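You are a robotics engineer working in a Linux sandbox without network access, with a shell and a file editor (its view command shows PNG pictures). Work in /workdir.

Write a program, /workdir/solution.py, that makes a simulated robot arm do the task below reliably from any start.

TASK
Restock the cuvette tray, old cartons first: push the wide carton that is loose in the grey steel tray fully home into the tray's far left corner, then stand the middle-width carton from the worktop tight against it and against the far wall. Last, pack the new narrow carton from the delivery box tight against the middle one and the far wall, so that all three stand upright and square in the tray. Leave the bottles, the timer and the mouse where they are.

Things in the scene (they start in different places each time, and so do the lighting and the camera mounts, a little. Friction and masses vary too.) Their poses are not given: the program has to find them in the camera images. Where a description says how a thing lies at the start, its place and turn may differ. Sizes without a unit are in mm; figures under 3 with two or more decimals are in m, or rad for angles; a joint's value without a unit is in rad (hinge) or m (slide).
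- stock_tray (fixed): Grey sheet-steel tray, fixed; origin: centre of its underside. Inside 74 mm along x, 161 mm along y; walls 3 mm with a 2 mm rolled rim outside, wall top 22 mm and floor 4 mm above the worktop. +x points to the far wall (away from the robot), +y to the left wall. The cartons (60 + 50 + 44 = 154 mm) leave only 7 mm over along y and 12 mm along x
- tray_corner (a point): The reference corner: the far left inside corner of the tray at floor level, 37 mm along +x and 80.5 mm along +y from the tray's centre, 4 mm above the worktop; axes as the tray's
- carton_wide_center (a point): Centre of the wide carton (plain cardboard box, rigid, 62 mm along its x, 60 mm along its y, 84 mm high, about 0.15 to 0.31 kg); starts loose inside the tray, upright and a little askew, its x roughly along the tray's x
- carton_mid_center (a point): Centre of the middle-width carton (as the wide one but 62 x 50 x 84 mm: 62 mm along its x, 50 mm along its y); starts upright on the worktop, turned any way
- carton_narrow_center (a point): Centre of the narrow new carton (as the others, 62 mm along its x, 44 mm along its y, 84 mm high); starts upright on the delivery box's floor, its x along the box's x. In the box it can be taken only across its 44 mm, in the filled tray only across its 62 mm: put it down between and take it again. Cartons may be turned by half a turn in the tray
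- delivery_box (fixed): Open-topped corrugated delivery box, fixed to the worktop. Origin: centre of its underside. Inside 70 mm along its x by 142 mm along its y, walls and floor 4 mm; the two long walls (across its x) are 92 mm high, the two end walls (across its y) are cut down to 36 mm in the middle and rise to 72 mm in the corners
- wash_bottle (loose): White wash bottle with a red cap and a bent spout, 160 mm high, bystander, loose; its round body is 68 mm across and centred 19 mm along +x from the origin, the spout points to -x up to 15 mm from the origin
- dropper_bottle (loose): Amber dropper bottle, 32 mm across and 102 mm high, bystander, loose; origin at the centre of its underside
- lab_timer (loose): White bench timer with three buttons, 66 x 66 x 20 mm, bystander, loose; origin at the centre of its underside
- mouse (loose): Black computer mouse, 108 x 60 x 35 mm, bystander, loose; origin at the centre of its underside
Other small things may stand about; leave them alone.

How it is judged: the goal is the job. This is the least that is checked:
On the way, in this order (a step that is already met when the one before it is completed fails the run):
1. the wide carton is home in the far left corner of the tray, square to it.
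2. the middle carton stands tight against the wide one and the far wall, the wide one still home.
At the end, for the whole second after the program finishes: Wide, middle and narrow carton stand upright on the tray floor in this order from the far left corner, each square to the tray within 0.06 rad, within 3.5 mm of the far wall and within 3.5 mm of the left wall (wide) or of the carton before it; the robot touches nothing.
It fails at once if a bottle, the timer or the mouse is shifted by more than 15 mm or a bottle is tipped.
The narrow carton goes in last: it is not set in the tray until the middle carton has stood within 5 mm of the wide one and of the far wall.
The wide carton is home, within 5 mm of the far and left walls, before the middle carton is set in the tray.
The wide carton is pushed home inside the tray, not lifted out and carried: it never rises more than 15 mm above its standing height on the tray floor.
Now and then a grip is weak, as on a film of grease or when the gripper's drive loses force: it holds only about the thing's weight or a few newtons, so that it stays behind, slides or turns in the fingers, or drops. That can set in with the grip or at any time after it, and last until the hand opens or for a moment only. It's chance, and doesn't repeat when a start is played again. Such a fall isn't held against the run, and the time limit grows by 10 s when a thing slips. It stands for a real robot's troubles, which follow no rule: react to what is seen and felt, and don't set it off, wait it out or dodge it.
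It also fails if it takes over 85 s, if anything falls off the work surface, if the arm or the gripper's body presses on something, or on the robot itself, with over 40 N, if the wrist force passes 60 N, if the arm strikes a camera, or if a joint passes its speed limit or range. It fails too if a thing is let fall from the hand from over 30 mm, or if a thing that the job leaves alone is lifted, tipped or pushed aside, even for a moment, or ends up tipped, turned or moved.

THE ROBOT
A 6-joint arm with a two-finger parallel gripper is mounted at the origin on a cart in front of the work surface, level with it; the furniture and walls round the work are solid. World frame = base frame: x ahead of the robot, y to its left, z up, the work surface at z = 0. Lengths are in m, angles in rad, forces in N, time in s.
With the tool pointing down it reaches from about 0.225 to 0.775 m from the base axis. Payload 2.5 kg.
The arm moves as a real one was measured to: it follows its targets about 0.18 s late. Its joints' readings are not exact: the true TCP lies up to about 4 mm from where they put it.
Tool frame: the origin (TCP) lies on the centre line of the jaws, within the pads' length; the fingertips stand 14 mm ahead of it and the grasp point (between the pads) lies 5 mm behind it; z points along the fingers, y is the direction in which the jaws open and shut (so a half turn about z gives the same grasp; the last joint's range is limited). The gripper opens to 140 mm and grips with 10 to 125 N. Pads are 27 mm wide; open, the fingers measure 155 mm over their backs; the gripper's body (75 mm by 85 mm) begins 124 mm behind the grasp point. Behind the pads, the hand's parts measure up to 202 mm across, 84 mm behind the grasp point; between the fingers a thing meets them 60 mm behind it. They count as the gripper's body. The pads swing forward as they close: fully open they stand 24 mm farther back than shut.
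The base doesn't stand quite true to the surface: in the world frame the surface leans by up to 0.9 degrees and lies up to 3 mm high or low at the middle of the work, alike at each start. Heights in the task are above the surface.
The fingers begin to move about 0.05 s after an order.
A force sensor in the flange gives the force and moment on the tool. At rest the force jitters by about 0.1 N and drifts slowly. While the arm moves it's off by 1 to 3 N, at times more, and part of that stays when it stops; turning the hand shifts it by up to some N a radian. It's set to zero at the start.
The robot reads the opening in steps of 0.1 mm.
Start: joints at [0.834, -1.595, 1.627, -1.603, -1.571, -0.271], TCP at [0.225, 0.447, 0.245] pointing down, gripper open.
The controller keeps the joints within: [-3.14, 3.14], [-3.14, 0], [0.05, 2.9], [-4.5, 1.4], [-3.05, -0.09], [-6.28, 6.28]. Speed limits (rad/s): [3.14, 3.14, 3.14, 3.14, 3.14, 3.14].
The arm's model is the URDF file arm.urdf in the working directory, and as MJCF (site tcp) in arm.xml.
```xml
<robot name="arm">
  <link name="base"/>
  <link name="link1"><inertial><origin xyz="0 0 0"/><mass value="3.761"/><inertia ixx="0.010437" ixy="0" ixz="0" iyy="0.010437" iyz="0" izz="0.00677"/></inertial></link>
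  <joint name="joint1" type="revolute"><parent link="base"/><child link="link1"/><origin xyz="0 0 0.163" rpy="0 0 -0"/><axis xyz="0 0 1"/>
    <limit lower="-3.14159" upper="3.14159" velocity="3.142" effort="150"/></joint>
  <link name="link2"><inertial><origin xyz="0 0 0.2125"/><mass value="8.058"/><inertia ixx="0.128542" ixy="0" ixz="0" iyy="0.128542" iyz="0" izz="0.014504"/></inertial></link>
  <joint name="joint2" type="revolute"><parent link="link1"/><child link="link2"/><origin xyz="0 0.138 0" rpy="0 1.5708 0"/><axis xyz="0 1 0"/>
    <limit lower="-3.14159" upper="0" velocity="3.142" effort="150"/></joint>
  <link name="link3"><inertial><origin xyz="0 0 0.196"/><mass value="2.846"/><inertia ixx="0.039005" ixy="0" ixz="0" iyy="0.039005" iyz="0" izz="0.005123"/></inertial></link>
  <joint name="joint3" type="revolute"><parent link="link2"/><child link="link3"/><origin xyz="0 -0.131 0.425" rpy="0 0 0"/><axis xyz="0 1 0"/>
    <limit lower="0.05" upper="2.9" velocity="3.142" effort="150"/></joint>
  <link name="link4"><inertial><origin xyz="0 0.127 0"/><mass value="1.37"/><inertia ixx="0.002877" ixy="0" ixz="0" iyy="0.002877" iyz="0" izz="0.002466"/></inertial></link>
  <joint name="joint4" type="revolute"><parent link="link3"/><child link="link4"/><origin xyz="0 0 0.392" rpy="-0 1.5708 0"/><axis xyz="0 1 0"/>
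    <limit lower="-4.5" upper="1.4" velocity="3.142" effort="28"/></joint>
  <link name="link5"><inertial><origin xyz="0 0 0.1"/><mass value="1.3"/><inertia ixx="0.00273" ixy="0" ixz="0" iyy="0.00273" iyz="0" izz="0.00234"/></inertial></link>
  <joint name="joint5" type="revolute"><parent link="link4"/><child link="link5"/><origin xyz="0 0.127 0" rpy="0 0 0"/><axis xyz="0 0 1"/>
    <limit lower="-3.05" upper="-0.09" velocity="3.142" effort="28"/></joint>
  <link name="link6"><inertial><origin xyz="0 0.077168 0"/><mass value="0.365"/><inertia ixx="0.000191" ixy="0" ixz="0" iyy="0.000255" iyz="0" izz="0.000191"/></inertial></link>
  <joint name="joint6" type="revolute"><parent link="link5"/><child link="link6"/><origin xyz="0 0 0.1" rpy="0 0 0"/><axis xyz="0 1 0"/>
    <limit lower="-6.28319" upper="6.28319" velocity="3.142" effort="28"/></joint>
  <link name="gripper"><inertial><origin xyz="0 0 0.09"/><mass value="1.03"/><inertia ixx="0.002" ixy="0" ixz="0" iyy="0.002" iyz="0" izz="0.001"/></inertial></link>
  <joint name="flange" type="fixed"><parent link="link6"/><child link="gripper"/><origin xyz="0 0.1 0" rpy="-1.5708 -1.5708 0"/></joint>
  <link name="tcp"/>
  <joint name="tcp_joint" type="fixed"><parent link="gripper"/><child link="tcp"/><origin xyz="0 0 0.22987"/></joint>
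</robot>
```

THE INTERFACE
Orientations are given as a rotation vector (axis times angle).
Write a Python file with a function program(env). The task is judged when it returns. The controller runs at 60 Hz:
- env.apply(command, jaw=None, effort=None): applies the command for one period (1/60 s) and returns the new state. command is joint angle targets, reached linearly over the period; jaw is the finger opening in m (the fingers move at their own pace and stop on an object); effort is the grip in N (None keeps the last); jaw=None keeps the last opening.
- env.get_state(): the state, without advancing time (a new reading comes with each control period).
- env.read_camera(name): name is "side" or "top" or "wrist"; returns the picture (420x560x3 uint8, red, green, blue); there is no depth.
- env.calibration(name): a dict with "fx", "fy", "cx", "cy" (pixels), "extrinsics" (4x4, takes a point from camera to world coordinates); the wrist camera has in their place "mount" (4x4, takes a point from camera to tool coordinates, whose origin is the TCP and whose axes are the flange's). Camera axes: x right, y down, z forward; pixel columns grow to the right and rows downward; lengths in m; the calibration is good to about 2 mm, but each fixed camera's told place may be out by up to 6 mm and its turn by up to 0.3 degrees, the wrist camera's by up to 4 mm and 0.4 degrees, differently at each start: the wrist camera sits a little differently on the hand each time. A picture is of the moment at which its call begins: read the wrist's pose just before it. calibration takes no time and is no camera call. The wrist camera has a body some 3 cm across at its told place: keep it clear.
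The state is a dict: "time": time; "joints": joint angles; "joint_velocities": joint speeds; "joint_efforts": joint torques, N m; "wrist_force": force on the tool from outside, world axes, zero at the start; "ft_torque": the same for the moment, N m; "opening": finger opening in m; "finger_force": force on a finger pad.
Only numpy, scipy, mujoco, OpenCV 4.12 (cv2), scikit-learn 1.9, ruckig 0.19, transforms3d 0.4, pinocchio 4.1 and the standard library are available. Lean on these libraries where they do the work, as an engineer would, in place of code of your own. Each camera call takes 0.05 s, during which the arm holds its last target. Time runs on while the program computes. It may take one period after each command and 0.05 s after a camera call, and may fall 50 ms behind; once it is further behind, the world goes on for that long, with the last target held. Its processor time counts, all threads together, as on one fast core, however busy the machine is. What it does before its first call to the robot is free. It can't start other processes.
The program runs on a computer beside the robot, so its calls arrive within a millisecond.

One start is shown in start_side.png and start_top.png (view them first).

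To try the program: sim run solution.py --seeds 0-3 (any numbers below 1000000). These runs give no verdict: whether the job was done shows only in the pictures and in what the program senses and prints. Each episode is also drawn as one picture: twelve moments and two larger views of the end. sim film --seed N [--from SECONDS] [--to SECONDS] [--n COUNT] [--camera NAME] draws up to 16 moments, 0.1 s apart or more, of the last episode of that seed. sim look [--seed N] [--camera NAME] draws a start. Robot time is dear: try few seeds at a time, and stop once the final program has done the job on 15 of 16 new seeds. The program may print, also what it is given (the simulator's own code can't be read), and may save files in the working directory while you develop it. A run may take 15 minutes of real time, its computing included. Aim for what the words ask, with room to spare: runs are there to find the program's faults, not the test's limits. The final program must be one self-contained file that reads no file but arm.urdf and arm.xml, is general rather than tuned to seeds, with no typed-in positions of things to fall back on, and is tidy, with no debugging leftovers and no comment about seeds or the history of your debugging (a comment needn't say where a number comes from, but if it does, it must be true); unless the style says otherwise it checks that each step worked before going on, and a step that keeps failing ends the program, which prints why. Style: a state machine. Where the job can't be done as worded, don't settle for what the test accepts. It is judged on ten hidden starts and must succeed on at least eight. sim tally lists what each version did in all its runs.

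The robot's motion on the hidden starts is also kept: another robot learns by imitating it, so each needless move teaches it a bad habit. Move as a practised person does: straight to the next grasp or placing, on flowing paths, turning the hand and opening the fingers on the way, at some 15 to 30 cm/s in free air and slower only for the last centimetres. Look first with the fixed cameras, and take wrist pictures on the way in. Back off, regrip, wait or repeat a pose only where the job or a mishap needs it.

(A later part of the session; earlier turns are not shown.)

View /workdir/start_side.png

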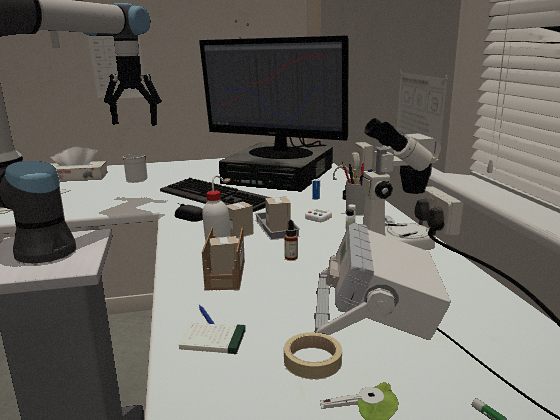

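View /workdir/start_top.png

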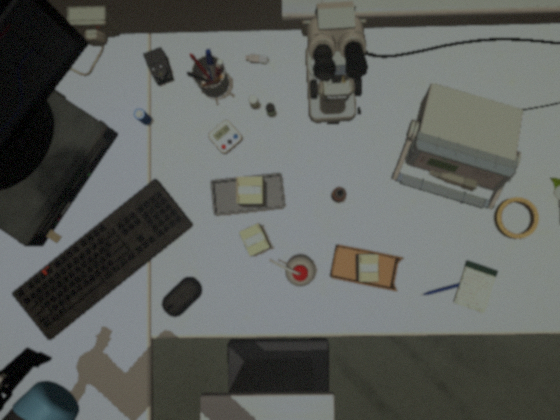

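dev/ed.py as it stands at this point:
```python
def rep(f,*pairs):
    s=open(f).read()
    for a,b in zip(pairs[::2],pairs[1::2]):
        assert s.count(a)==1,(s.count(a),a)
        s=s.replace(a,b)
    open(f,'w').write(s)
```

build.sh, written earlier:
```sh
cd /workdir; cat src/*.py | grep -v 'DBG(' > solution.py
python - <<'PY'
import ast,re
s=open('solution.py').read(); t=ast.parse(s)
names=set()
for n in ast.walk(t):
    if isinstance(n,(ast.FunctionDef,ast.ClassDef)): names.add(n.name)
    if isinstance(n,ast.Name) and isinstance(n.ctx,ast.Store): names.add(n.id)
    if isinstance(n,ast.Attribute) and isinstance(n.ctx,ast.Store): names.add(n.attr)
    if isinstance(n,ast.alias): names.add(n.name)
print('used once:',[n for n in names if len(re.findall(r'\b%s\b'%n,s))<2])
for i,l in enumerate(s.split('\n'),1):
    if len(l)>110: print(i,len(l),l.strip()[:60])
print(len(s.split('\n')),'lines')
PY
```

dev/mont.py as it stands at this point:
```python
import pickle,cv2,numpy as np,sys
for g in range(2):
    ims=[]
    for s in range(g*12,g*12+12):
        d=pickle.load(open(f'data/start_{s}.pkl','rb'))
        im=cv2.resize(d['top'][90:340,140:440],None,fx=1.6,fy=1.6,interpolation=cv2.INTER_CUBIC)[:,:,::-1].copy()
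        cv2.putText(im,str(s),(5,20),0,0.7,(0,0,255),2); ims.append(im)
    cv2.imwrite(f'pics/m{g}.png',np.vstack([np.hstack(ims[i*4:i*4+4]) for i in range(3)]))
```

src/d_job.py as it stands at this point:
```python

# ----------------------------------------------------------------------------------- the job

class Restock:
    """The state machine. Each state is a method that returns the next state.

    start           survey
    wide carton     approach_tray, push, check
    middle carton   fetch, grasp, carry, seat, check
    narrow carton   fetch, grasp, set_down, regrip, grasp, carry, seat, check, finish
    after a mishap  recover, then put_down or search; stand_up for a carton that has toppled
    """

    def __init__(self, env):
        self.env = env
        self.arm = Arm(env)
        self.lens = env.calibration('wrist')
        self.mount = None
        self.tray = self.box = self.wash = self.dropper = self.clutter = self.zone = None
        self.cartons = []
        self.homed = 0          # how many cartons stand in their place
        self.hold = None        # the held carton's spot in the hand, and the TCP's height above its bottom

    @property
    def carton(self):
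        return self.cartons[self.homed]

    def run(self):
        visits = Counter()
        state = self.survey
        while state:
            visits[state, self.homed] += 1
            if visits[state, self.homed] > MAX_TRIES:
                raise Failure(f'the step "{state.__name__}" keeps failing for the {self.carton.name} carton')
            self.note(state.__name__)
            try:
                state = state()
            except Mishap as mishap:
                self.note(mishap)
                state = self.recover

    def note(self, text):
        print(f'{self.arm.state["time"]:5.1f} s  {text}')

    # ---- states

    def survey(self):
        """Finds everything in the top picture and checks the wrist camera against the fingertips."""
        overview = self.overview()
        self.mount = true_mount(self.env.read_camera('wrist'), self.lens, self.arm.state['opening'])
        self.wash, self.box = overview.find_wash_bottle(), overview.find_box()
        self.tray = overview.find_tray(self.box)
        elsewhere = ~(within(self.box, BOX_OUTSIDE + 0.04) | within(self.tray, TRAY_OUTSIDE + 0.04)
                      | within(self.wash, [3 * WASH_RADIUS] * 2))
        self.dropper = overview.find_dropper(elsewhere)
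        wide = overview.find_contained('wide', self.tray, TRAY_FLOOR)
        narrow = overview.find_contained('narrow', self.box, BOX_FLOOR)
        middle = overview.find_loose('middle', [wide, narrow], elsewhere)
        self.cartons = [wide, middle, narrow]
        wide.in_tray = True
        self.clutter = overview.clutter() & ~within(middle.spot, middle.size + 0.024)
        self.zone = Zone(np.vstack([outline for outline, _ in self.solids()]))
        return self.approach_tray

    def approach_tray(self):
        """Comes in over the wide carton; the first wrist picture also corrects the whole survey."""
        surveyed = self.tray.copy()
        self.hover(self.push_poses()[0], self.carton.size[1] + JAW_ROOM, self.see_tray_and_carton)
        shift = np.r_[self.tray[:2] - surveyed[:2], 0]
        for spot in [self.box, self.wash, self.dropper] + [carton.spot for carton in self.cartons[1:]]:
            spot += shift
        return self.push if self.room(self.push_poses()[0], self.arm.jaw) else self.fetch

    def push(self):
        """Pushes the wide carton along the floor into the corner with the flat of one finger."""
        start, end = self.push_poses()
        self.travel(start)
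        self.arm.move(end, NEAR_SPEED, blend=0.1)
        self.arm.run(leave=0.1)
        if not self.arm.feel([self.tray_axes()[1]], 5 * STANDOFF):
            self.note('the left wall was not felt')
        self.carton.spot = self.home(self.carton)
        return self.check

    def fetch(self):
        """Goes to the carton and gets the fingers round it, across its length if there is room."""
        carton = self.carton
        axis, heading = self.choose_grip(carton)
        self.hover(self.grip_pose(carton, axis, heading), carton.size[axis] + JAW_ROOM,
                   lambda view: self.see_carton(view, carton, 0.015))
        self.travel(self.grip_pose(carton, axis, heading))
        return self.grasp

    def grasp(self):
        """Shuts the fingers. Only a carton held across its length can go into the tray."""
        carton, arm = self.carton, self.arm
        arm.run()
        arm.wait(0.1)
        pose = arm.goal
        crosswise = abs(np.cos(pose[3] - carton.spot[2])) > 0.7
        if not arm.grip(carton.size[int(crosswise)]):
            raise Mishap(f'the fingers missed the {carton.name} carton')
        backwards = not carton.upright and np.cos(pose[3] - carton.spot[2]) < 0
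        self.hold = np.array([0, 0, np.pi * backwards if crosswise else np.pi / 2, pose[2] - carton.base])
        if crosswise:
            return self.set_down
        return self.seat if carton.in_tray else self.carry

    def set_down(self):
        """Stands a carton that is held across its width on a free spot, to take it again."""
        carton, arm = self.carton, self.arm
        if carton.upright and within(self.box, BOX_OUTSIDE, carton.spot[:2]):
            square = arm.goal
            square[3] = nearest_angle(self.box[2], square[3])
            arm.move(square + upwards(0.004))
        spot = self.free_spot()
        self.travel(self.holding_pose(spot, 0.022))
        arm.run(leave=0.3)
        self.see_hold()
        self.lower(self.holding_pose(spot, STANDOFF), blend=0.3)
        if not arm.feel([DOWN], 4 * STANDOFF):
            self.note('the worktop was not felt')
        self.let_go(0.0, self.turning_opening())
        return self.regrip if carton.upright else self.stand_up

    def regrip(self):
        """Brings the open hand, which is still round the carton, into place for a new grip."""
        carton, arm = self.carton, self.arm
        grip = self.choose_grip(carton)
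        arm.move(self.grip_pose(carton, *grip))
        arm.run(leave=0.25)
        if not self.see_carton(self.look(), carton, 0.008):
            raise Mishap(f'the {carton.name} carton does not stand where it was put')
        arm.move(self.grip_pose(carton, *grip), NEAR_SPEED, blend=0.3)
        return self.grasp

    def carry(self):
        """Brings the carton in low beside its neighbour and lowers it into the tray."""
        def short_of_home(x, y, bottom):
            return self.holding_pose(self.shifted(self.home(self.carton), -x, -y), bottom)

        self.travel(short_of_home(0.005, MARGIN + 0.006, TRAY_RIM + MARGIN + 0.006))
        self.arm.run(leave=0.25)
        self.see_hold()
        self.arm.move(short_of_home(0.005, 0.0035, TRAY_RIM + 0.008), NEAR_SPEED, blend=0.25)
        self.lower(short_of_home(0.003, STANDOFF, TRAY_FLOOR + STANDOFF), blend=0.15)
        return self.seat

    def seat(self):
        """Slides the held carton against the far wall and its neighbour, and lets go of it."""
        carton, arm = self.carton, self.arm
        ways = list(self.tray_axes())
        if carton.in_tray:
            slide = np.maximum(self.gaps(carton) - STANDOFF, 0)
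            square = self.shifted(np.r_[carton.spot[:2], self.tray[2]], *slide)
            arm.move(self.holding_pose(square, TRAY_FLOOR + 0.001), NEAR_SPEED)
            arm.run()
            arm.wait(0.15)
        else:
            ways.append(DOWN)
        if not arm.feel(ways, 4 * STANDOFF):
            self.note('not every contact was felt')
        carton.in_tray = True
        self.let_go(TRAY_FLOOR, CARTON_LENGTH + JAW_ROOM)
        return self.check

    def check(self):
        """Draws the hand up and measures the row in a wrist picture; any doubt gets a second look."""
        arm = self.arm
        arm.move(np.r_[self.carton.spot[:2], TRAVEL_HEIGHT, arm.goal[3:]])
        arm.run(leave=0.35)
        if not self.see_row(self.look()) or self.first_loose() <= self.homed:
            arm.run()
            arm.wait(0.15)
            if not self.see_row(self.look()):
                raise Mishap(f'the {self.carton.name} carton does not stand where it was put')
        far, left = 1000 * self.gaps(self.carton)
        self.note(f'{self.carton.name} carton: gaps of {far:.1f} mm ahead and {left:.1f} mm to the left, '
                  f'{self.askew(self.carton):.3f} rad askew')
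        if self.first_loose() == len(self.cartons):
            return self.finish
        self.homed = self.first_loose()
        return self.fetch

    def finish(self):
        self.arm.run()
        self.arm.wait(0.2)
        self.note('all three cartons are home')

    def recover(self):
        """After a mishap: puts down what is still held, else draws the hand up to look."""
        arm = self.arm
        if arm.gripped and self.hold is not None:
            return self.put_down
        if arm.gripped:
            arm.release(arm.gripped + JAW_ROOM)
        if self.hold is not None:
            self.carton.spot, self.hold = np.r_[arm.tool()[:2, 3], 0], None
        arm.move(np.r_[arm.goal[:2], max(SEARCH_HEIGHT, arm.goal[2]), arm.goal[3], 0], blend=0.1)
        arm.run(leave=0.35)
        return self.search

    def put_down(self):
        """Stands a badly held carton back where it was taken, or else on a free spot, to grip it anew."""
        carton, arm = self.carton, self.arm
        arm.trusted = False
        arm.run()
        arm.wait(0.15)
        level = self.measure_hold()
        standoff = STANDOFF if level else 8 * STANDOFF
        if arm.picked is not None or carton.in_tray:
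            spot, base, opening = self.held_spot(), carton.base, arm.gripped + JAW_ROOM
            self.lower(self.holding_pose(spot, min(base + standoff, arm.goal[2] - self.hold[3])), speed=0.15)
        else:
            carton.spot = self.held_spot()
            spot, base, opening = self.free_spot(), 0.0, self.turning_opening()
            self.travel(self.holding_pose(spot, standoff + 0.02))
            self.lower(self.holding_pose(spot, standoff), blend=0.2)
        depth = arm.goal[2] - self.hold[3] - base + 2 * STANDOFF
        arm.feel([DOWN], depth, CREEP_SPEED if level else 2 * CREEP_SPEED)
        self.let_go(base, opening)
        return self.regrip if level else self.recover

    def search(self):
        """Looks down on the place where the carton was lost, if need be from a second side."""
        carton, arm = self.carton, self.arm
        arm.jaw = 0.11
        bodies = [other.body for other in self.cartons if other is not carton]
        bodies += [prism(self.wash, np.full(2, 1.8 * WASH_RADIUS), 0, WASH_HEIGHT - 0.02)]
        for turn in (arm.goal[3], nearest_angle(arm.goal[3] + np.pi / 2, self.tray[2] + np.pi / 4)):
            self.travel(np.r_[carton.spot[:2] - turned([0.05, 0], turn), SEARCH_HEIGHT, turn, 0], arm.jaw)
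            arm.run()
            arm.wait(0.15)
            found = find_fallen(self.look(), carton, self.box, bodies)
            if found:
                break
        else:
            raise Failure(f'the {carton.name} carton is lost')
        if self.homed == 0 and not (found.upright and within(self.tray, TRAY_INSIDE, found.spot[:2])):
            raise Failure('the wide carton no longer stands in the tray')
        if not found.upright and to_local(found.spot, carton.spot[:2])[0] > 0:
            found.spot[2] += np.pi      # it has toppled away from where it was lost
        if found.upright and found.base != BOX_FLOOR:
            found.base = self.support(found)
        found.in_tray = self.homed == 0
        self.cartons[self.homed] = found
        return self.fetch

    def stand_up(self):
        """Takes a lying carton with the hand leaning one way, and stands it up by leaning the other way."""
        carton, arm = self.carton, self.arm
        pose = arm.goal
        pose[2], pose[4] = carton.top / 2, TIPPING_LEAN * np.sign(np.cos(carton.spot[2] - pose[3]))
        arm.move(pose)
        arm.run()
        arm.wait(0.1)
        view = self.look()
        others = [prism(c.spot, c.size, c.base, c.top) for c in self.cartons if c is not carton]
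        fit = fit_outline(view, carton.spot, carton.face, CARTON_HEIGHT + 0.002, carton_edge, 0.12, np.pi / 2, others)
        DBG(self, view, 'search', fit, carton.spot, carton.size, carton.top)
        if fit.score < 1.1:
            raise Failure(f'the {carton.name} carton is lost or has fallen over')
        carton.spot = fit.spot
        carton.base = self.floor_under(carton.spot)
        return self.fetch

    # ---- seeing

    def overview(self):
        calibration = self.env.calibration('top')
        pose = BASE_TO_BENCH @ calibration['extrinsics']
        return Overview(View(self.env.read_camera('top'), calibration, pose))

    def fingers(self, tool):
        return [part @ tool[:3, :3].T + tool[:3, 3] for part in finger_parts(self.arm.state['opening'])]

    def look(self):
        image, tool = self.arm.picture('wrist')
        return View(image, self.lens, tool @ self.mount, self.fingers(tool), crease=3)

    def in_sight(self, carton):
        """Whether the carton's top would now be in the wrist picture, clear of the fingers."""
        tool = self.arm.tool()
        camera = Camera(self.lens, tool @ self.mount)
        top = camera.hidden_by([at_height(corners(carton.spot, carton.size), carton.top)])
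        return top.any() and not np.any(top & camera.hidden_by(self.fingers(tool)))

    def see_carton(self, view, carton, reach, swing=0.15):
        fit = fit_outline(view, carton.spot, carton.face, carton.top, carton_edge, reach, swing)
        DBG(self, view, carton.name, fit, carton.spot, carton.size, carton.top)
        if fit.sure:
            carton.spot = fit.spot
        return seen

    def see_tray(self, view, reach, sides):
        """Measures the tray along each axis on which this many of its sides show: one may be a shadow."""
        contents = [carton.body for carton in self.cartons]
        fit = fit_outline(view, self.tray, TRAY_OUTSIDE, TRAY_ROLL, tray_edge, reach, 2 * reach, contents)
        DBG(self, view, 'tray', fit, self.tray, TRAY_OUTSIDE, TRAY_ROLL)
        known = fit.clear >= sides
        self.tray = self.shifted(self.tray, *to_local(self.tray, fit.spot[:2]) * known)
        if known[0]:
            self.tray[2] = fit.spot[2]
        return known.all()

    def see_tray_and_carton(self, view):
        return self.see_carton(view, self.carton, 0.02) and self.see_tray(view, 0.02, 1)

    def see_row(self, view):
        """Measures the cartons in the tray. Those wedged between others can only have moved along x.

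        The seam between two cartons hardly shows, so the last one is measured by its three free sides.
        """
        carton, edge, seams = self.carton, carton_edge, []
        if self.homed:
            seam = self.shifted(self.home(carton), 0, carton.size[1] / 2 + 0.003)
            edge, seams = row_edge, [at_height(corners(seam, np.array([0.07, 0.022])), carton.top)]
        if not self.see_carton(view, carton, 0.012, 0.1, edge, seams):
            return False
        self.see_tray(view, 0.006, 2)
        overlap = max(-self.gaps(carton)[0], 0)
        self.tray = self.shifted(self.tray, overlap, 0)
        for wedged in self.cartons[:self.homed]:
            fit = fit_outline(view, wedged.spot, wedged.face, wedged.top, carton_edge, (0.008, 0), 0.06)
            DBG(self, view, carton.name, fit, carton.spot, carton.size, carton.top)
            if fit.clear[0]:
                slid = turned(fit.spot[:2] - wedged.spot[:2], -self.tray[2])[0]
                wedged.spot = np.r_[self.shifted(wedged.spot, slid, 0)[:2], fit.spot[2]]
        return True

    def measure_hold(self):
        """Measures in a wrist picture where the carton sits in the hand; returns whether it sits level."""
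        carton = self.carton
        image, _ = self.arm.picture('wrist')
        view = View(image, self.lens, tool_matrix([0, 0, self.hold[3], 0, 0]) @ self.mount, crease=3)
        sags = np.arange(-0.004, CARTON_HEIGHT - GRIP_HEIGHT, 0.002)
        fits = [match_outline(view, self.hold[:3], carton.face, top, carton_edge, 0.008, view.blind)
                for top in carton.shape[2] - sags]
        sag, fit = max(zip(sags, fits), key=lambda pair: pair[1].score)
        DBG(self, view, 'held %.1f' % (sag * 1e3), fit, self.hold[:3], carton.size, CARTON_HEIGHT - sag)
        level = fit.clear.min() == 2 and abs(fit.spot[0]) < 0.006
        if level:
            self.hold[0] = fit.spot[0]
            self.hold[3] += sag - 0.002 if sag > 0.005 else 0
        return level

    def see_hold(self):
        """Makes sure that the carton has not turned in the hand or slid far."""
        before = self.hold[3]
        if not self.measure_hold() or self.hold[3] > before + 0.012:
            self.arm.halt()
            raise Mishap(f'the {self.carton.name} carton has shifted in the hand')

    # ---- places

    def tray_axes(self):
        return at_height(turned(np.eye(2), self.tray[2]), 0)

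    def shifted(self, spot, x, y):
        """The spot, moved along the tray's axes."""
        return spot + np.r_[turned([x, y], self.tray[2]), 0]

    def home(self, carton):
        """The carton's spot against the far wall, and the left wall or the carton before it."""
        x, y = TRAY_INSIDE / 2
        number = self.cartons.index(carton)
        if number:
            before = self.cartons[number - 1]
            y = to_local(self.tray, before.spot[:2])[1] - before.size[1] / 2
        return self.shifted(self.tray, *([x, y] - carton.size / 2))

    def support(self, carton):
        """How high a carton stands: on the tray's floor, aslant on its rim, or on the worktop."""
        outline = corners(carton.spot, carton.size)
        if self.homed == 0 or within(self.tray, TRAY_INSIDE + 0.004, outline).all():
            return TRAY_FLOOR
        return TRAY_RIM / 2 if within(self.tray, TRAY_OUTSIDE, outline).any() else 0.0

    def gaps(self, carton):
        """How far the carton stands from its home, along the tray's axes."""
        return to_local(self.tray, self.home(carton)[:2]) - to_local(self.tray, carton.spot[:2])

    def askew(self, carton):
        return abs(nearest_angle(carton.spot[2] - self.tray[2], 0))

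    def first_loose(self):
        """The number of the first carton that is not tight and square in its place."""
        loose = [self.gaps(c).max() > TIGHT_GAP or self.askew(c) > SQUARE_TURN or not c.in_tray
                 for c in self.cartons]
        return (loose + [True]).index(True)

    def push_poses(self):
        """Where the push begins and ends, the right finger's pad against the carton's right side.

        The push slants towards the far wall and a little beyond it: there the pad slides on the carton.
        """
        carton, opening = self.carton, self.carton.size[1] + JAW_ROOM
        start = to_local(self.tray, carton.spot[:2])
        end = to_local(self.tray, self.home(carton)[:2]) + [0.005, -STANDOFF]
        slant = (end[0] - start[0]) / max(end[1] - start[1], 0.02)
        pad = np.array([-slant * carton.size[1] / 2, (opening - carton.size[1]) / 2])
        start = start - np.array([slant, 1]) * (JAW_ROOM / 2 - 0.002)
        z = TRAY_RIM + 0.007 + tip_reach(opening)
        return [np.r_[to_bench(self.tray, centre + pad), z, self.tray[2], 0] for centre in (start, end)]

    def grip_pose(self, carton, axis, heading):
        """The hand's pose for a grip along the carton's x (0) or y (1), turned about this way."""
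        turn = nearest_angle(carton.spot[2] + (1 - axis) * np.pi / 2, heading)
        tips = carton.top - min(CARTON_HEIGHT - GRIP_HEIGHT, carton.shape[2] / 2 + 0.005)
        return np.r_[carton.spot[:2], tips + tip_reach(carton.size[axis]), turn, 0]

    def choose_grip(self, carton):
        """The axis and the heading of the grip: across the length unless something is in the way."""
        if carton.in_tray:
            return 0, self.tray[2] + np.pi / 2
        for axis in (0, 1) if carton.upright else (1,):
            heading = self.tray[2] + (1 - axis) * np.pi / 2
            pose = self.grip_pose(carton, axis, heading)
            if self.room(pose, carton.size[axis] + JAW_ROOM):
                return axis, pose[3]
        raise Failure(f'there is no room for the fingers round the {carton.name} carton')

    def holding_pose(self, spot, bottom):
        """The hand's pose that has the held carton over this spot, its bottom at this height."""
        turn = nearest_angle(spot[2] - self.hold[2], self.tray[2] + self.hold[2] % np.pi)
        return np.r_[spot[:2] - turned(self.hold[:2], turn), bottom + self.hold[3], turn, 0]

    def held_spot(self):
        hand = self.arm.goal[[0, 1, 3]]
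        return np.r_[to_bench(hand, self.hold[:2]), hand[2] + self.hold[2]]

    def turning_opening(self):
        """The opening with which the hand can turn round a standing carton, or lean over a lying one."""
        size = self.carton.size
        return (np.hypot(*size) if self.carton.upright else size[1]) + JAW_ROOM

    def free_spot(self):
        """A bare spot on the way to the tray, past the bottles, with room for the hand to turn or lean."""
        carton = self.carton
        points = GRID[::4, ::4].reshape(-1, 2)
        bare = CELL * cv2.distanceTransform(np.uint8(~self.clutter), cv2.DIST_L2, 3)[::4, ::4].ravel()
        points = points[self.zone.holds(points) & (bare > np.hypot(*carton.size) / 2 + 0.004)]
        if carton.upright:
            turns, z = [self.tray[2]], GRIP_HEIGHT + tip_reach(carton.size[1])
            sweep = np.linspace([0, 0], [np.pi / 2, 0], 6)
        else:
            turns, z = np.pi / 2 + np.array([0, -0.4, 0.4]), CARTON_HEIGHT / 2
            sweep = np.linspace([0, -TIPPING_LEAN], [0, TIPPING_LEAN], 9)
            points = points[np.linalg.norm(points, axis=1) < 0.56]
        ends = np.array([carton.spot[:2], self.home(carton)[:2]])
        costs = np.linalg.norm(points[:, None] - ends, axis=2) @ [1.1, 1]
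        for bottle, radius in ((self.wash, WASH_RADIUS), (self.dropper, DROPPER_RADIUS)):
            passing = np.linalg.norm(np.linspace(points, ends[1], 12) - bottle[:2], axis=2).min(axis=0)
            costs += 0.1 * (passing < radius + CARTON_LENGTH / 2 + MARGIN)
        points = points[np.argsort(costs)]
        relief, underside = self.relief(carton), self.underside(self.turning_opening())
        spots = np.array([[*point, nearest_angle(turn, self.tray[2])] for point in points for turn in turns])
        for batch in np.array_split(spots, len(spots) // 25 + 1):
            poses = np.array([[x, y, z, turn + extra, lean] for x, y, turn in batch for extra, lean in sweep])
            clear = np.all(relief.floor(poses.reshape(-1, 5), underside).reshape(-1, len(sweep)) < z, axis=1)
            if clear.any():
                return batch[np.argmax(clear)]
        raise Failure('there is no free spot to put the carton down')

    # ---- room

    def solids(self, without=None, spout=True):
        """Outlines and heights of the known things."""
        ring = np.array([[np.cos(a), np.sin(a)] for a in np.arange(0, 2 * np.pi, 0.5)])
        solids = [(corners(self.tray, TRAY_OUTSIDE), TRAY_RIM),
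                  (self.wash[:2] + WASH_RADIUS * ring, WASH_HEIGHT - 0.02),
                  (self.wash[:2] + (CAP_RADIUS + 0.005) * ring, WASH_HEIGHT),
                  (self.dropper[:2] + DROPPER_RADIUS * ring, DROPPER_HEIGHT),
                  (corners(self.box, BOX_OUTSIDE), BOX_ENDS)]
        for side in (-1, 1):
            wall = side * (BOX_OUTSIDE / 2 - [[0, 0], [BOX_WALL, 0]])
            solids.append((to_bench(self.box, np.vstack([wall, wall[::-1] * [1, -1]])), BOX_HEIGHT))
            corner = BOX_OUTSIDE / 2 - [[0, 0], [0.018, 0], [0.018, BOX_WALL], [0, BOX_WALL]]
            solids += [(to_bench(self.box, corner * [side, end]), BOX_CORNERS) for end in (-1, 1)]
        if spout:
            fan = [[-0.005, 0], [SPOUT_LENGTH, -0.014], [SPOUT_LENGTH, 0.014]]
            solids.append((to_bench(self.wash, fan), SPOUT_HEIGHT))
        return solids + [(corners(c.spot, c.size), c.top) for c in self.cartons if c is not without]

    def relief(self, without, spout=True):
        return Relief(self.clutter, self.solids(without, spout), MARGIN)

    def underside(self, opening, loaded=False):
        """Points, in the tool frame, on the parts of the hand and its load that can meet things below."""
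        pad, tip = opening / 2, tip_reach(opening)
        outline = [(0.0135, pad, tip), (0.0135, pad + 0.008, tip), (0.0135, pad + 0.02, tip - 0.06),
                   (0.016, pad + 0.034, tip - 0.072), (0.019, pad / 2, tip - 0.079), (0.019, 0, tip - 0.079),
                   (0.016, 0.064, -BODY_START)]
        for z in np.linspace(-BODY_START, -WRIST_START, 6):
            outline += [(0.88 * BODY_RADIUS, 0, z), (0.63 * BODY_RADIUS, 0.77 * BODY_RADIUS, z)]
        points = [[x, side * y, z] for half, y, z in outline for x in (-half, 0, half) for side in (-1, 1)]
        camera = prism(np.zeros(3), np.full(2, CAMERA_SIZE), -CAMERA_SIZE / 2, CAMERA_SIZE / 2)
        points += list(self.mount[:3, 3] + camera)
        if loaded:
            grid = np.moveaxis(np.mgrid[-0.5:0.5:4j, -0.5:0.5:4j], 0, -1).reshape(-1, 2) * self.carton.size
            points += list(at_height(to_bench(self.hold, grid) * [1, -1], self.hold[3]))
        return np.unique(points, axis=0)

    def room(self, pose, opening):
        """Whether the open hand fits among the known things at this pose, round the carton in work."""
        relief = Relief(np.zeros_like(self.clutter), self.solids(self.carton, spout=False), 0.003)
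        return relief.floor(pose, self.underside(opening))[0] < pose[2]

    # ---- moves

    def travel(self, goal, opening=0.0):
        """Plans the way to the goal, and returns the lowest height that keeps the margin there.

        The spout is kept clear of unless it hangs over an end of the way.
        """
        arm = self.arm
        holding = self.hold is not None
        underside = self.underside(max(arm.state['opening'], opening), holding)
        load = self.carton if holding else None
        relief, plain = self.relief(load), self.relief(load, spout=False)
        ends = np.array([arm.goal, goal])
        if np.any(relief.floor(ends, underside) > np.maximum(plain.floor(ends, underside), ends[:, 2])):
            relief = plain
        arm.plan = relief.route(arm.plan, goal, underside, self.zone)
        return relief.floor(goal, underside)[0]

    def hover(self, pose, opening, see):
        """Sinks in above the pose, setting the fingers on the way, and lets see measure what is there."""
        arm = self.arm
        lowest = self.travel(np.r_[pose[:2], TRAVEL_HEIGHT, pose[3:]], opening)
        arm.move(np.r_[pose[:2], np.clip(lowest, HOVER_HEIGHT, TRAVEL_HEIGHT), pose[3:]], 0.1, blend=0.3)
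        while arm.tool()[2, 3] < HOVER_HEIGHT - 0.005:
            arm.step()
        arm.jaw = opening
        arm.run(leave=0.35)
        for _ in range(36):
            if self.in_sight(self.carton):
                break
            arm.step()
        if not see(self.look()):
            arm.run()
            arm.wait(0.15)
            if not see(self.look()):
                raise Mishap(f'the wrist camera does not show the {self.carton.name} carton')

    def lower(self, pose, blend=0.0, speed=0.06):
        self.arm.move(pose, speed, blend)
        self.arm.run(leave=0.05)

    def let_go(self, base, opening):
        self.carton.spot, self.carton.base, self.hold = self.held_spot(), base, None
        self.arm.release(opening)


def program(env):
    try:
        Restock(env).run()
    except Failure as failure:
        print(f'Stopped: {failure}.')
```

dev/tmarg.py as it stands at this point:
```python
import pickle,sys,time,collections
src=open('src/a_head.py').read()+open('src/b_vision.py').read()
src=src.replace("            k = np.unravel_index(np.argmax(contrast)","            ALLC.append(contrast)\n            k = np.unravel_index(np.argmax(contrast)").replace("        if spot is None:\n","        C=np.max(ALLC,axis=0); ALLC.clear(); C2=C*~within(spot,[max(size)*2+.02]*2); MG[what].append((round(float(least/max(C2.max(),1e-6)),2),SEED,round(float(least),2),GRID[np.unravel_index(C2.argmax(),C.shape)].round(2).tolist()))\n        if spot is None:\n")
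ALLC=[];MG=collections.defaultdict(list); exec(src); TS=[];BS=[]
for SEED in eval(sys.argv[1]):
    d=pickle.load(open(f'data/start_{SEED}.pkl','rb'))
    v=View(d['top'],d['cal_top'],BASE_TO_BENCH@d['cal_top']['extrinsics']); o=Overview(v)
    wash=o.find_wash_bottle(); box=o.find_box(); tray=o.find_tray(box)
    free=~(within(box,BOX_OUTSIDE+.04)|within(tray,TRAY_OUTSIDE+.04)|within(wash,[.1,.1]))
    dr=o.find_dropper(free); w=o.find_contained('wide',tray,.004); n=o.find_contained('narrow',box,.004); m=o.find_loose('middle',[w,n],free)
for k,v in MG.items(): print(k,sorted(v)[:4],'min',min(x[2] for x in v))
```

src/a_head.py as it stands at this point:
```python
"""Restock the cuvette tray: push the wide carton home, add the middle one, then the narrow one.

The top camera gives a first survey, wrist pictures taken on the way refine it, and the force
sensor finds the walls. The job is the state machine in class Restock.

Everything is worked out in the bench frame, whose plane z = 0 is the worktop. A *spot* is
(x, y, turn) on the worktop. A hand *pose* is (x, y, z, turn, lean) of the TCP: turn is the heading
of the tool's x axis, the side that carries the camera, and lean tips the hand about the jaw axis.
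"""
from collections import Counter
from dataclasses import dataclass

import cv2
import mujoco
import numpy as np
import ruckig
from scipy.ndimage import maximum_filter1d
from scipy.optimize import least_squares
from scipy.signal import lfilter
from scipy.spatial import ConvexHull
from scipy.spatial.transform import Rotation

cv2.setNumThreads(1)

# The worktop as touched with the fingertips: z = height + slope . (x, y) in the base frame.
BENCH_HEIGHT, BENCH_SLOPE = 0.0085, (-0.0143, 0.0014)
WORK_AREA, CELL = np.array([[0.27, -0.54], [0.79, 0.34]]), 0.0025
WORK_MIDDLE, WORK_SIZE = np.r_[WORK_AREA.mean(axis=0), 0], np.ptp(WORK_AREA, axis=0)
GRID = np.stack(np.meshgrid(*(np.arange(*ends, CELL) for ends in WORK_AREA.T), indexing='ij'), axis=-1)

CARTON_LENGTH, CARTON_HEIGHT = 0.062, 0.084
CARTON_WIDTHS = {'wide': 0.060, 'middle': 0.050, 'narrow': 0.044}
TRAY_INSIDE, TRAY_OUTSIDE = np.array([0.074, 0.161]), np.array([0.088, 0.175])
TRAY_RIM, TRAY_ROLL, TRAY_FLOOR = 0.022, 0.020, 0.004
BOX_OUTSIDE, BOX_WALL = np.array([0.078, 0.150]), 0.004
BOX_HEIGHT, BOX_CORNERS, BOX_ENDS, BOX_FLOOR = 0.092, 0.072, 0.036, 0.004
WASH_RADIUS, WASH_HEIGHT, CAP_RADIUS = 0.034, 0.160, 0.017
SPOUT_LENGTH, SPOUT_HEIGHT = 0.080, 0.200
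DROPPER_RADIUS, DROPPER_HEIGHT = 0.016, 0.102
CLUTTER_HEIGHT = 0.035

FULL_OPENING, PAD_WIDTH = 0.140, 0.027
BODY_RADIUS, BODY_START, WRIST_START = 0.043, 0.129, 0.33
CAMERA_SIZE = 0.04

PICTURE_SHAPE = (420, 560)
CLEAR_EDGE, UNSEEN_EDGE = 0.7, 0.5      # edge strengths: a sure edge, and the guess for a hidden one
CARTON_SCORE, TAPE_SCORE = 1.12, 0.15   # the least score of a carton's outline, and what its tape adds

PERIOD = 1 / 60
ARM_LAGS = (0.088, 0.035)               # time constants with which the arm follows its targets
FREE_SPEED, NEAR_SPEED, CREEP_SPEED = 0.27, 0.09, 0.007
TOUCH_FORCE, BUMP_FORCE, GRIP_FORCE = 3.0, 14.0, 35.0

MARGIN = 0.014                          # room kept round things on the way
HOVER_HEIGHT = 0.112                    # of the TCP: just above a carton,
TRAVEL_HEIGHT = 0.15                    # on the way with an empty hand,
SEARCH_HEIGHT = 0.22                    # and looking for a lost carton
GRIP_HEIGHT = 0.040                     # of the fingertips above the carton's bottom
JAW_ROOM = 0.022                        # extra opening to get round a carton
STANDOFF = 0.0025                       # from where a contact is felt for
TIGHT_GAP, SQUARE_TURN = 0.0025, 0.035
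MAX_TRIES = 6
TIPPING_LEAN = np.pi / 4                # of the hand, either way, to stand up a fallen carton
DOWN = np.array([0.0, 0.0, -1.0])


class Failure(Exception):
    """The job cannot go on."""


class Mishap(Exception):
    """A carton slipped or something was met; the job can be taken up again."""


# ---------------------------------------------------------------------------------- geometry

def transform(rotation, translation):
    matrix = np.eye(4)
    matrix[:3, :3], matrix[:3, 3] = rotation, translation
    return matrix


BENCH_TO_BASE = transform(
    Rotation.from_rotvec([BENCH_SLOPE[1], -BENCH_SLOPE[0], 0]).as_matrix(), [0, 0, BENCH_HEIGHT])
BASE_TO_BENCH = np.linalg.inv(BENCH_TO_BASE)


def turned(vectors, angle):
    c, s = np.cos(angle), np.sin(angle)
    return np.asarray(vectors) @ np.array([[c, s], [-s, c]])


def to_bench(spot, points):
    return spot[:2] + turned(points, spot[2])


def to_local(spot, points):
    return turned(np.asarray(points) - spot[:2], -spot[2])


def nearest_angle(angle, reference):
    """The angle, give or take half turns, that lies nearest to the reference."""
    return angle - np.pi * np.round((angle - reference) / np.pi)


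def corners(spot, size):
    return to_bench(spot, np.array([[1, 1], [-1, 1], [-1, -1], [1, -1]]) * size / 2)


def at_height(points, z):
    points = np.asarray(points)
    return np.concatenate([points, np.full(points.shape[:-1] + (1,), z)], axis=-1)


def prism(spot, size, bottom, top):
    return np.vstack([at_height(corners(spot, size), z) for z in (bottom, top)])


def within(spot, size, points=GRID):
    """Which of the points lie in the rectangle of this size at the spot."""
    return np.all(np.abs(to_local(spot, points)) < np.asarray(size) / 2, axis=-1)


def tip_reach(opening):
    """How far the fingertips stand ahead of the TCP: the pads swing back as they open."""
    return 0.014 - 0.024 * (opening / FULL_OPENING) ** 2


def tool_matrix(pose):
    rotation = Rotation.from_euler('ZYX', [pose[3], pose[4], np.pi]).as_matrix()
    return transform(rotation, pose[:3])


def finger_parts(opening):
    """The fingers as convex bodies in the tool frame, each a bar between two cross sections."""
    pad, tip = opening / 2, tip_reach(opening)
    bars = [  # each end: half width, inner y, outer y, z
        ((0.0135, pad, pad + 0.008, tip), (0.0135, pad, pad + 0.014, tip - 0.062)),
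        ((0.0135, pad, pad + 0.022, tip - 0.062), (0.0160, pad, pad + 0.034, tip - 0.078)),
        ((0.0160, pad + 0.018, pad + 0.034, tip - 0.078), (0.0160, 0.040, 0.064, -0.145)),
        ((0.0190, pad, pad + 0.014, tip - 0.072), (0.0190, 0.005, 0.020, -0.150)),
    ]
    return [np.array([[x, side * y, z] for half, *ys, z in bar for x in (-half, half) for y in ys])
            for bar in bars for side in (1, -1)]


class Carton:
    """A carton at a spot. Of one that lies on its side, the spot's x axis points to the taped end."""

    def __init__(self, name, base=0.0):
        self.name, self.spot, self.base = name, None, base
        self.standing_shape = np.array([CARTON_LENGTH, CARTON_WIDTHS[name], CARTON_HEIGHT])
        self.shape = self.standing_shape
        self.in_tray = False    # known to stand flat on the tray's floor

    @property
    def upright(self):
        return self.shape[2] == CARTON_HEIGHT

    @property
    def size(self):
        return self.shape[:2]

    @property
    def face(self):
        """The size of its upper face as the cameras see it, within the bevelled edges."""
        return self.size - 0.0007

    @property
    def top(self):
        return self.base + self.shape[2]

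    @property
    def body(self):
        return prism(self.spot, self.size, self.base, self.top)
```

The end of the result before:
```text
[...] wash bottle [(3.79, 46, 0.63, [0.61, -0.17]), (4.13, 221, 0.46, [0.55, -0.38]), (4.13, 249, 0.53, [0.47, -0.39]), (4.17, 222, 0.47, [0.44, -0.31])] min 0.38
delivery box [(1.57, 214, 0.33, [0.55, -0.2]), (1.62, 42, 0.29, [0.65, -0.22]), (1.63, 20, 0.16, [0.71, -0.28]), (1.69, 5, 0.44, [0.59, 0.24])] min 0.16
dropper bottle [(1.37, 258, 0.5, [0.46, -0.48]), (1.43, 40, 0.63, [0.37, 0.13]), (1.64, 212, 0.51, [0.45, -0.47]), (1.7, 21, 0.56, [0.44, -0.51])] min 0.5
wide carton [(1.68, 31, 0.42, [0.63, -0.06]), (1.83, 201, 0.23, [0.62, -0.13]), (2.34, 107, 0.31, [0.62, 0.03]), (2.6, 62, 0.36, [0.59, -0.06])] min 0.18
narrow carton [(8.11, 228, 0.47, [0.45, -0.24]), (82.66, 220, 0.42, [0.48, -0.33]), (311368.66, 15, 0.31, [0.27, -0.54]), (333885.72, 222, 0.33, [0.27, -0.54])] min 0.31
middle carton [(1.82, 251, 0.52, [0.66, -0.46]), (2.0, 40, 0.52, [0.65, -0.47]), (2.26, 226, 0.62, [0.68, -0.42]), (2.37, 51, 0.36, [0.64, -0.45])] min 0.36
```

```bash
cd /workdir && bash dev/build.sh && cat > dev/dry.py <<'EOF'
import pickle,sys,time
exec(open('solution.py').read())
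class E:
    def __init__(s,d): s.d=d
    def get_state(s): return s.d['state']
    def calibration(s,n): return s.d['cal_'+n]
    def read_camera(s,n): return s.d[n]
def gap(job,pose,op):
    for m in (0.014,0.01,0.006,0.003,0.0):
        if Relief(np.zeros_like(job.clutter),[x for x in job.solids(job.carton,False) if x[1]>=DROPPER_HEIGHT],m).floor(pose,job.underside(op))[0]<pose[2]: return m
    return -1
mn=[]
for s in eval(sys.argv[1]):
    job=Restock(E(pickle.load(open(f'data/start_{s}.pkl','rb')))); job.survey(); out=[]
    try:
        a,b=job.push_poses(); g=[gap(job,a,.082),gap(job,b,.082)]
        if not job.room(a,.082): out.append('no push')
        for k in (1,2):
            job.carton.spot=job.home(job.carton); job.carton.in_tray=True; job.homed=k; c=job.carton
            ax,h=job.choose_grip(c); p=job.grip_pose(c,ax,h); g.append(gap(job,p,c.size[ax]+JAW_ROOM))
            if ax!=k-1: out.append(f'{c.name} axis {ax}')
            if ax==1:
                sp=job.free_spot(); det=np.linalg.norm(sp[:2]-c.spot[:2])+np.linalg.norm(sp[:2]-job.home(c)[:2])-np.linalg.norm(c.spot[:2]-job.home(c)[:2])
                if det>.08: out.append(f'detour {det:.2f}')
                c.spot,c.base=sp,0; assert job.choose_grip(c)[0]==0
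            c.spot=job.home(c); c.base=TRAY_FLOOR; p=job.grip_pose(c,0,job.tray[2]+np.pi/2); g.append(gap(job,p,.084))
        if min(g)<.01: out.append(g)
    except Failure as f: out.append(str(f))
    if out: print(s,out)
EOF
python dev/dry.py "[107]+list(range(64))+list(range(200,263))"
```

```text
used once: ['current_position', 'numpy', 'max_velocity', 'max_acceleration', 'target_position', 'max_jerk', 'program']
1356 lines
0 ['detour 0.10']
3 ['detour 0.13']
11 ['detour 0.10', [0.014, -1, 0.014, 0.01, 0.014, 0.0]]
15 ['detour 0.09']
17 [[0.014, 0.014, 0.014, 0.003, 0.014, -1]]
20 ['detour 0.10']
62 ['detour 0.10']
203 ['detour 0.18', [0.014, 0.014, 0.014, -1, 0.014, 0.0]]
211 ['detour 0.17', [0.014, 0.014, 0.014, 0.006, 0.014, 0.006]]
213 ['detour 0.09']
214 ['detour 0.22']
218 ['detour 0.13']
222 ['detour 0.11']
223 ['detour 0.08']
226 ['there is no free spot to put the carton down']
227 ['detour 0.16']
229 ['detour 0.15']
230 ['detour 0.13']
231 ['detour 0.19']
235 [[0.014, -1, 0.014, 0.014, 0.014, 0.014]]
236 ['detour 0.09']
245 [[0.014, 0.014, 0.003, 0.014, 0.014, -1]]
247 ['detour 0.09']
252 ['middle axis 1']
258 ['detour 0.16']
260 ['detour 0.09']
```

```bash
cd /workdir && cat > dev/dry2.py <<'EOF'
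exec(open('dev/dry.py').read().split('def gap')[0])
np.set_printoptions(precision=0,suppress=True)
def clear(job,pose,op):
    T=tool_matrix(pose); rng=np.random.default_rng(0); out=[]
    P=np.vstack([p for p in finger_parts(op)]+[ (a*p[:4].mean(0)+(1-a)*p[4:].mean(0))[None] for p in finger_parts(op) for a in (.5,)]+[a*p[:4]+(1-a)*p[4:] for p in finger_parts(op) for a in np.linspace(0,1,12)]+[job.underside(op)])
    W=P@T[:3,:3].T+T[:3,3]
    for nm,c,r,h in (('body',job.wash,.034,.14),('cap',job.wash,.017,.16),('drop',job.dropper,.016,.102)):
        d=np.maximum(np.linalg.norm(W[:,:2]-c[:2],axis=1)-r,W[:,2]-h); k=d.argmin(); out.append((round(d[k]*1e3),nm,P[k]*1e3,round(W[k,2]*1e3)))
    return min(out,key=lambda o:o[0])
for s in eval(sys.argv[1]):
    job=Restock(E(pickle.load(open(f'data/start_{s}.pkl','rb')))); job.survey(); a,b=job.push_poses(); R=[('push0',clear(job,a,.082)),('push1',clear(job,b,.082))]
    for k in (1,2):
        job.carton.spot=job.home(job.carton); job.carton.in_tray=True; job.homed=k; c=job.carton
        ax,h=job.choose_grip(c); R.append((f'pick{k}',clear(job,job.grip_pose(c,ax,h),c.size[ax]+JAW_ROOM)))
        c.spot=job.home(c); c.base=TRAY_FLOOR; p=job.grip_pose(c,0,job.tray[2]+np.pi/2); R.append((f'put{k}',clear(job,p,.084)))
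    for n,r in R:
        if r[0]<12: print(s,n,r,to_local(job.tray,job.wash[:2])*1e3)
EOF
python dev/dry2.py "[107]+list(range(64))+list(range(200,263))"; python dev/tv.py "[11,17,203,211,226,235,245,252,214,231,227,258,229,3,218,230]" > /dev/null
```

View /workdir/pics/m0.png

```text
2 put1 (10, 'body', array([ 16., -76., -73.]), 126) [-114.   16.]
11 push1 (-4, 'drop', array([-14., -67., -62.]), 97) [-108.  -45.]
11 put1 (11, 'body', array([-16., -76., -73.]), 126) [-108.  -45.]
11 put2 (4, 'body', array([  0., -76., -67.]), 120) [-108.  -45.]
17 put1 (5, 'body', array([-16., -76., -73.]), 126) [-103.  -42.]
17 put2 (-1, 'body', array([ 16., -76., -73.]), 126) [-103.  -42.]
203 put1 (-1, 'body', array([-16., -76., -73.]), 126) [-103.  -22.]
203 put2 (1, 'body', array([ 16., -76., -73.]), 126) [-103.  -22.]
211 put1 (6, 'body', array([-16., -76., -73.]), 126) [-110.  -22.]
211 put2 (8, 'body', array([ 16., -76., -73.]), 126) [-110.  -22.]
235 push1 (-12, 'body', array([-16., -75., -72.]), 107) [ -7. 156.]
245 pick1 (5, 'body', array([-16., -76., -73.]), 122) [-104.  -70.]
245 put2 (0, 'body', array([-16., -76., -73.]), 126) [-104.  -70.]
```

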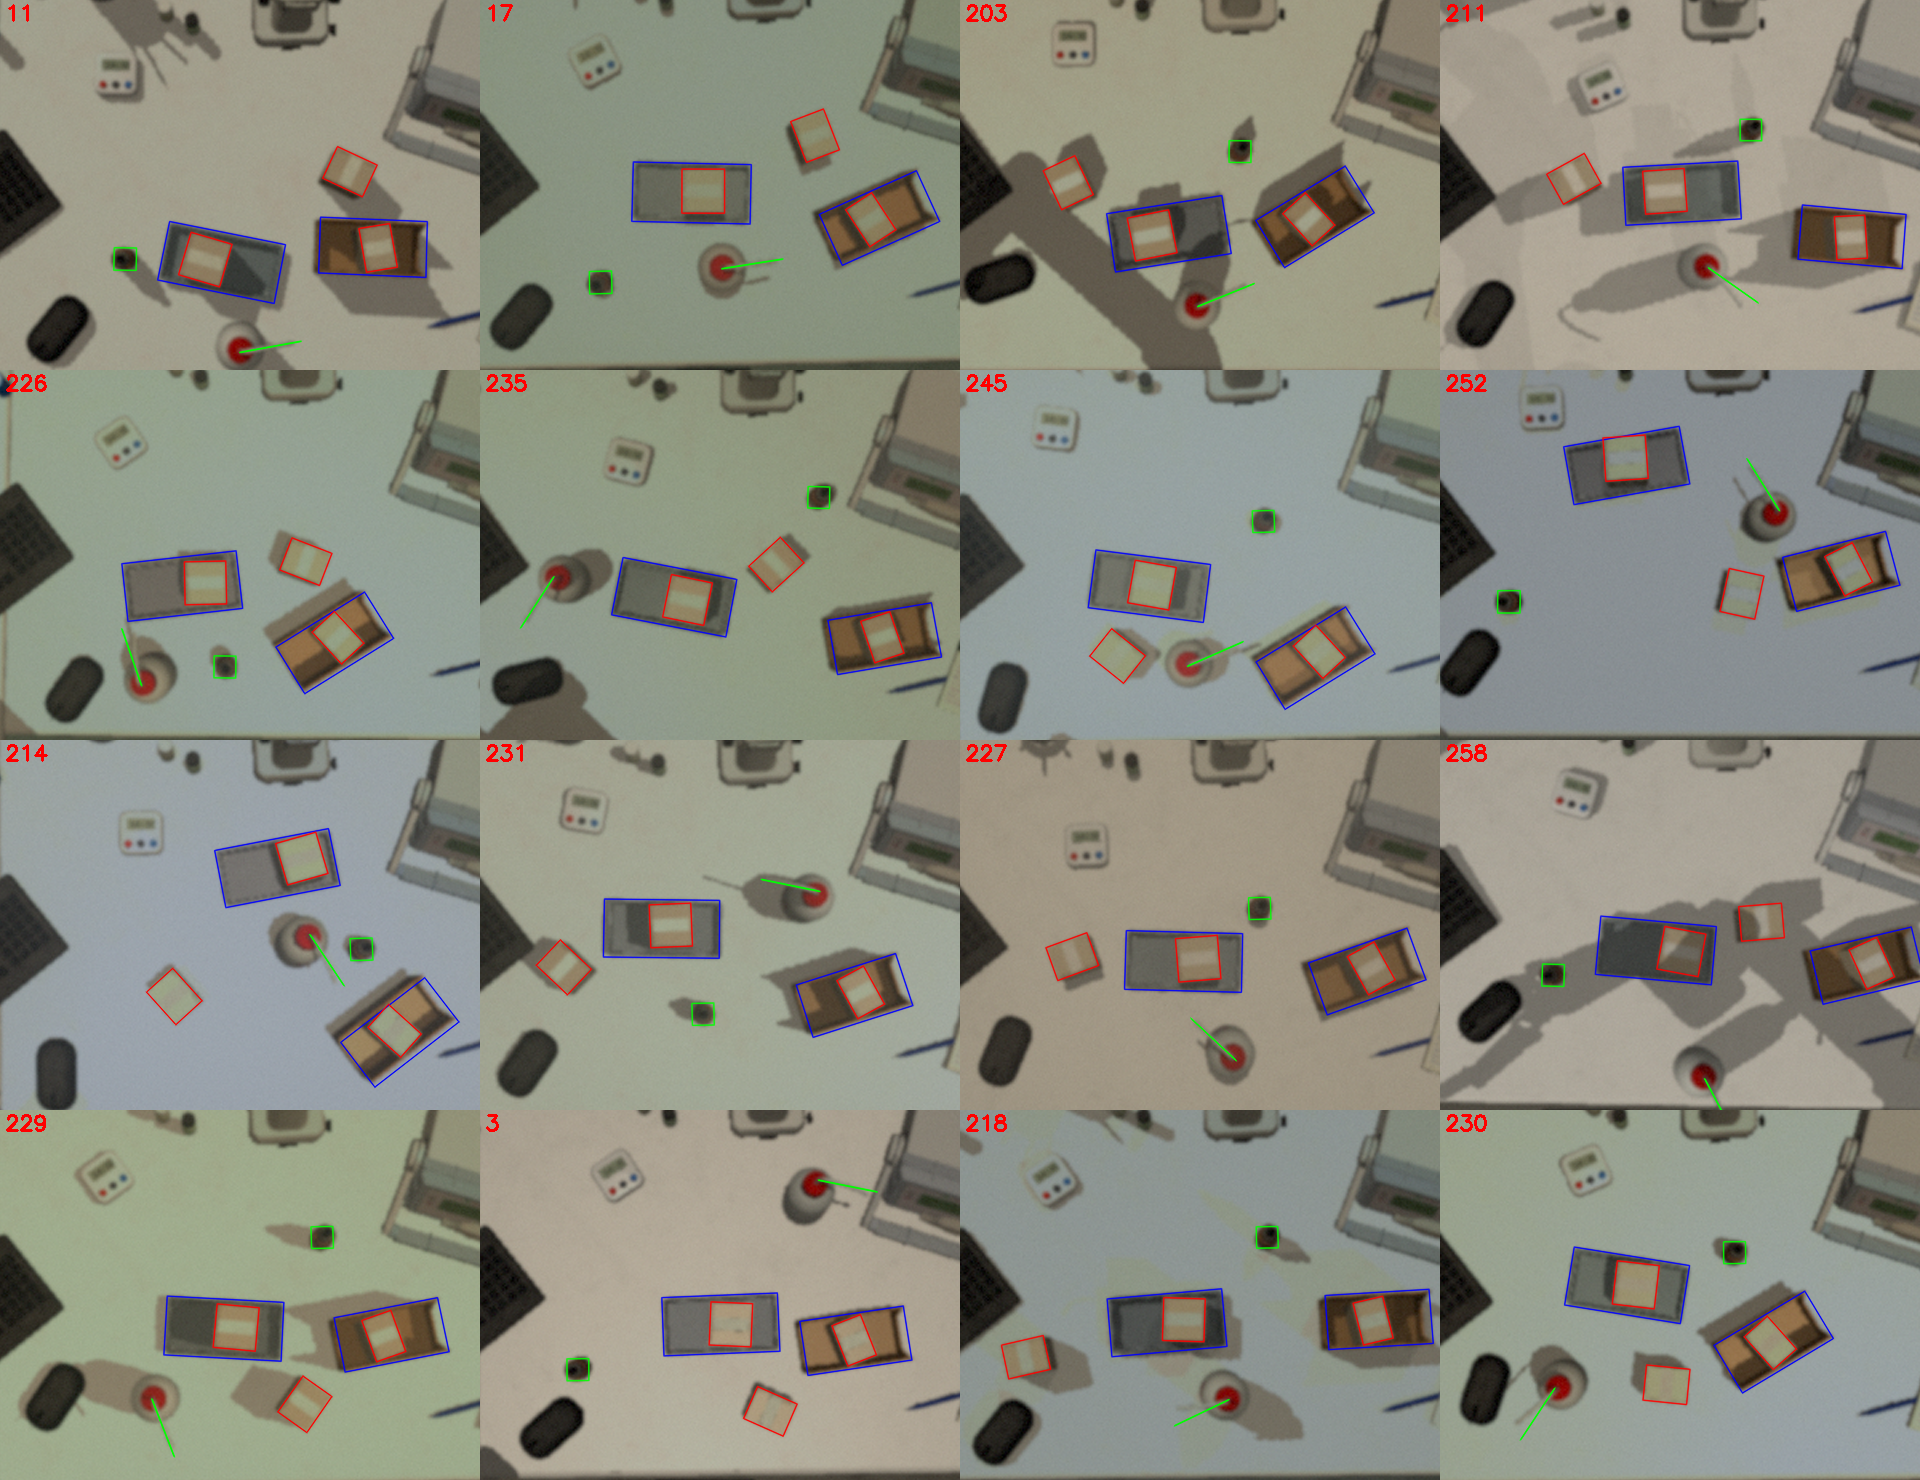

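```bash
cd /workdir && python - <<'EOF'
import sys; sys.path.insert(0,'dev')
from ed import rep
rep('src/d_job.py',
"""        return self.push if self.room(self.push_poses()[0], self.arm.jaw) else self.fetch
""","""        if self.room(np.linspace(*self.push_poses(), 5), self.arm.jaw):
            return self.push
        self.note('a bottle is in the way of the open hand: the carton is slid home between the fingers')
        return self.fetch
""",
"""        self.let_go(TRAY_FLOOR, CARTON_LENGTH + JAW_ROOM)
""","""        roomy = self.room(arm.goal, CARTON_LENGTH + 1.5 * JAW_ROOM)
        self.let_go(TRAY_FLOOR, CARTON_LENGTH + (JAW_ROOM if roomy else JAW_ROOM / 2))
""",
"""    def room(self, pose, opening):
        \"\"\"Whether the open hand fits among the known things at this pose, round the carton in work.\"\"\"
""","""    def room(self, poses, opening):
        \"\"\"Whether the open hand fits among the known things at these poses, round the carton in work.\"\"\"
""",
"""        return relief.floor(pose, self.underside(opening))[0] < pose[2]
""","""        return np.all(relief.floor(poses, self.underside(opening)) < poses[..., 2])
""",
"""        bare = CELL * cv2.distanceTransform(np.uint8(~self.clutter), cv2.DIST_L2, 3)[::4, ::4].ravel()
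        points = points[self.zone.holds(points) & (bare > np.hypot(*carton.size) / 2 + 0.004)]
""","""        bare = CELL * distance_transform_edt(~self.clutter & within(WORK_MIDDLE, WORK_SIZE - CELL))
        needed = np.where(self.zone.holds(points), np.hypot(*carton.size) / 2 + 0.004, HAND_RADIUS)
        points = points[bare[::4, ::4].ravel() > needed]
""")
rep('src/a_head.py',"import maximum_filter1d","import distance_transform_edt, maximum_filter1d",
"CAMERA_SIZE = 0.04","CAMERA_SIZE, HAND_RADIUS = 0.04, 0.10")
rep('dev/dry.py',"if not job.room(a,.082): out.append('no push')","""if not job.room(np.linspace(a,b,5),.082):
            c=job.carton; p=job.grip_pose(c,0,job.tray[2]+np.pi/2); g=[gap(job,p,.084)]; c.spot=job.home(c); g+=[gap(job,job.grip_pose(c,0,job.tray[2]+np.pi/2),.084)]; out.append(f'no push {g}')""",
"g.append(gap(job,p,.084))","ok=job.room(p,.095); g.append(gap(job,p,.084 if ok else .073)); out+=['tight']*(not ok)")
EOF
bash dev/build.sh; python dev/dry.py "[107]+list(range(64))+list(range(200,263))"; python -c "
import pickle,numpy as np; print(np.array(pickle.load(open('data/start_0.pkl','rb'))['cal_wrist']['mount']).round(3))"
```

```text
used once: ['target_position', 'numpy', 'max_jerk', 'max_acceleration', 'current_position', 'program', 'max_velocity']
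1361 lines
0 ['detour 0.10']
3 ['detour 0.13']
11 ['no push [0.014, 0.014]', 'detour 0.10', 'tight', [0.014, 0.014, 0.014, 0.01, 0.014, 0.006]]
15 ['detour 0.09']
17 ['tight', 'tight', [0.014, 0.014, 0.014, 0.006, 0.014, 0.003]]
20 ['detour 0.10']
62 ['detour 0.10']
203 ['tight', 'detour 0.18', 'tight', [0.014, 0.014, 0.014, 0.003, 0.014, 0.006]]
211 ['tight', 'detour 0.17', [0.014, 0.014, 0.014, 0.01, 0.014, 0.006]]
213 ['detour 0.09']
214 ['detour 0.22']
218 ['detour 0.13']
222 ['detour 0.11']
223 ['detour 0.08']
226 ['detour 0.24']
227 ['detour 0.16']
229 ['detour 0.15']
230 ['detour 0.13']
231 ['detour 0.19']
235 ['no push [0.014, 0.014]']
236 ['detour 0.09']
245 ['tight', [0.014, 0.014, 0.003, 0.014, 0.014, 0.003]]
247 ['detour 0.09']
252 ['middle axis 1']
260 ['detour 0.09']
[[-0.001 -0.97  -0.244  0.082]
 [ 1.    -0.001 -0.001 -0.024]
 [ 0.001 -0.244  0.97  -0.209]
 [ 0.     0.     0.     1.   ]]
```

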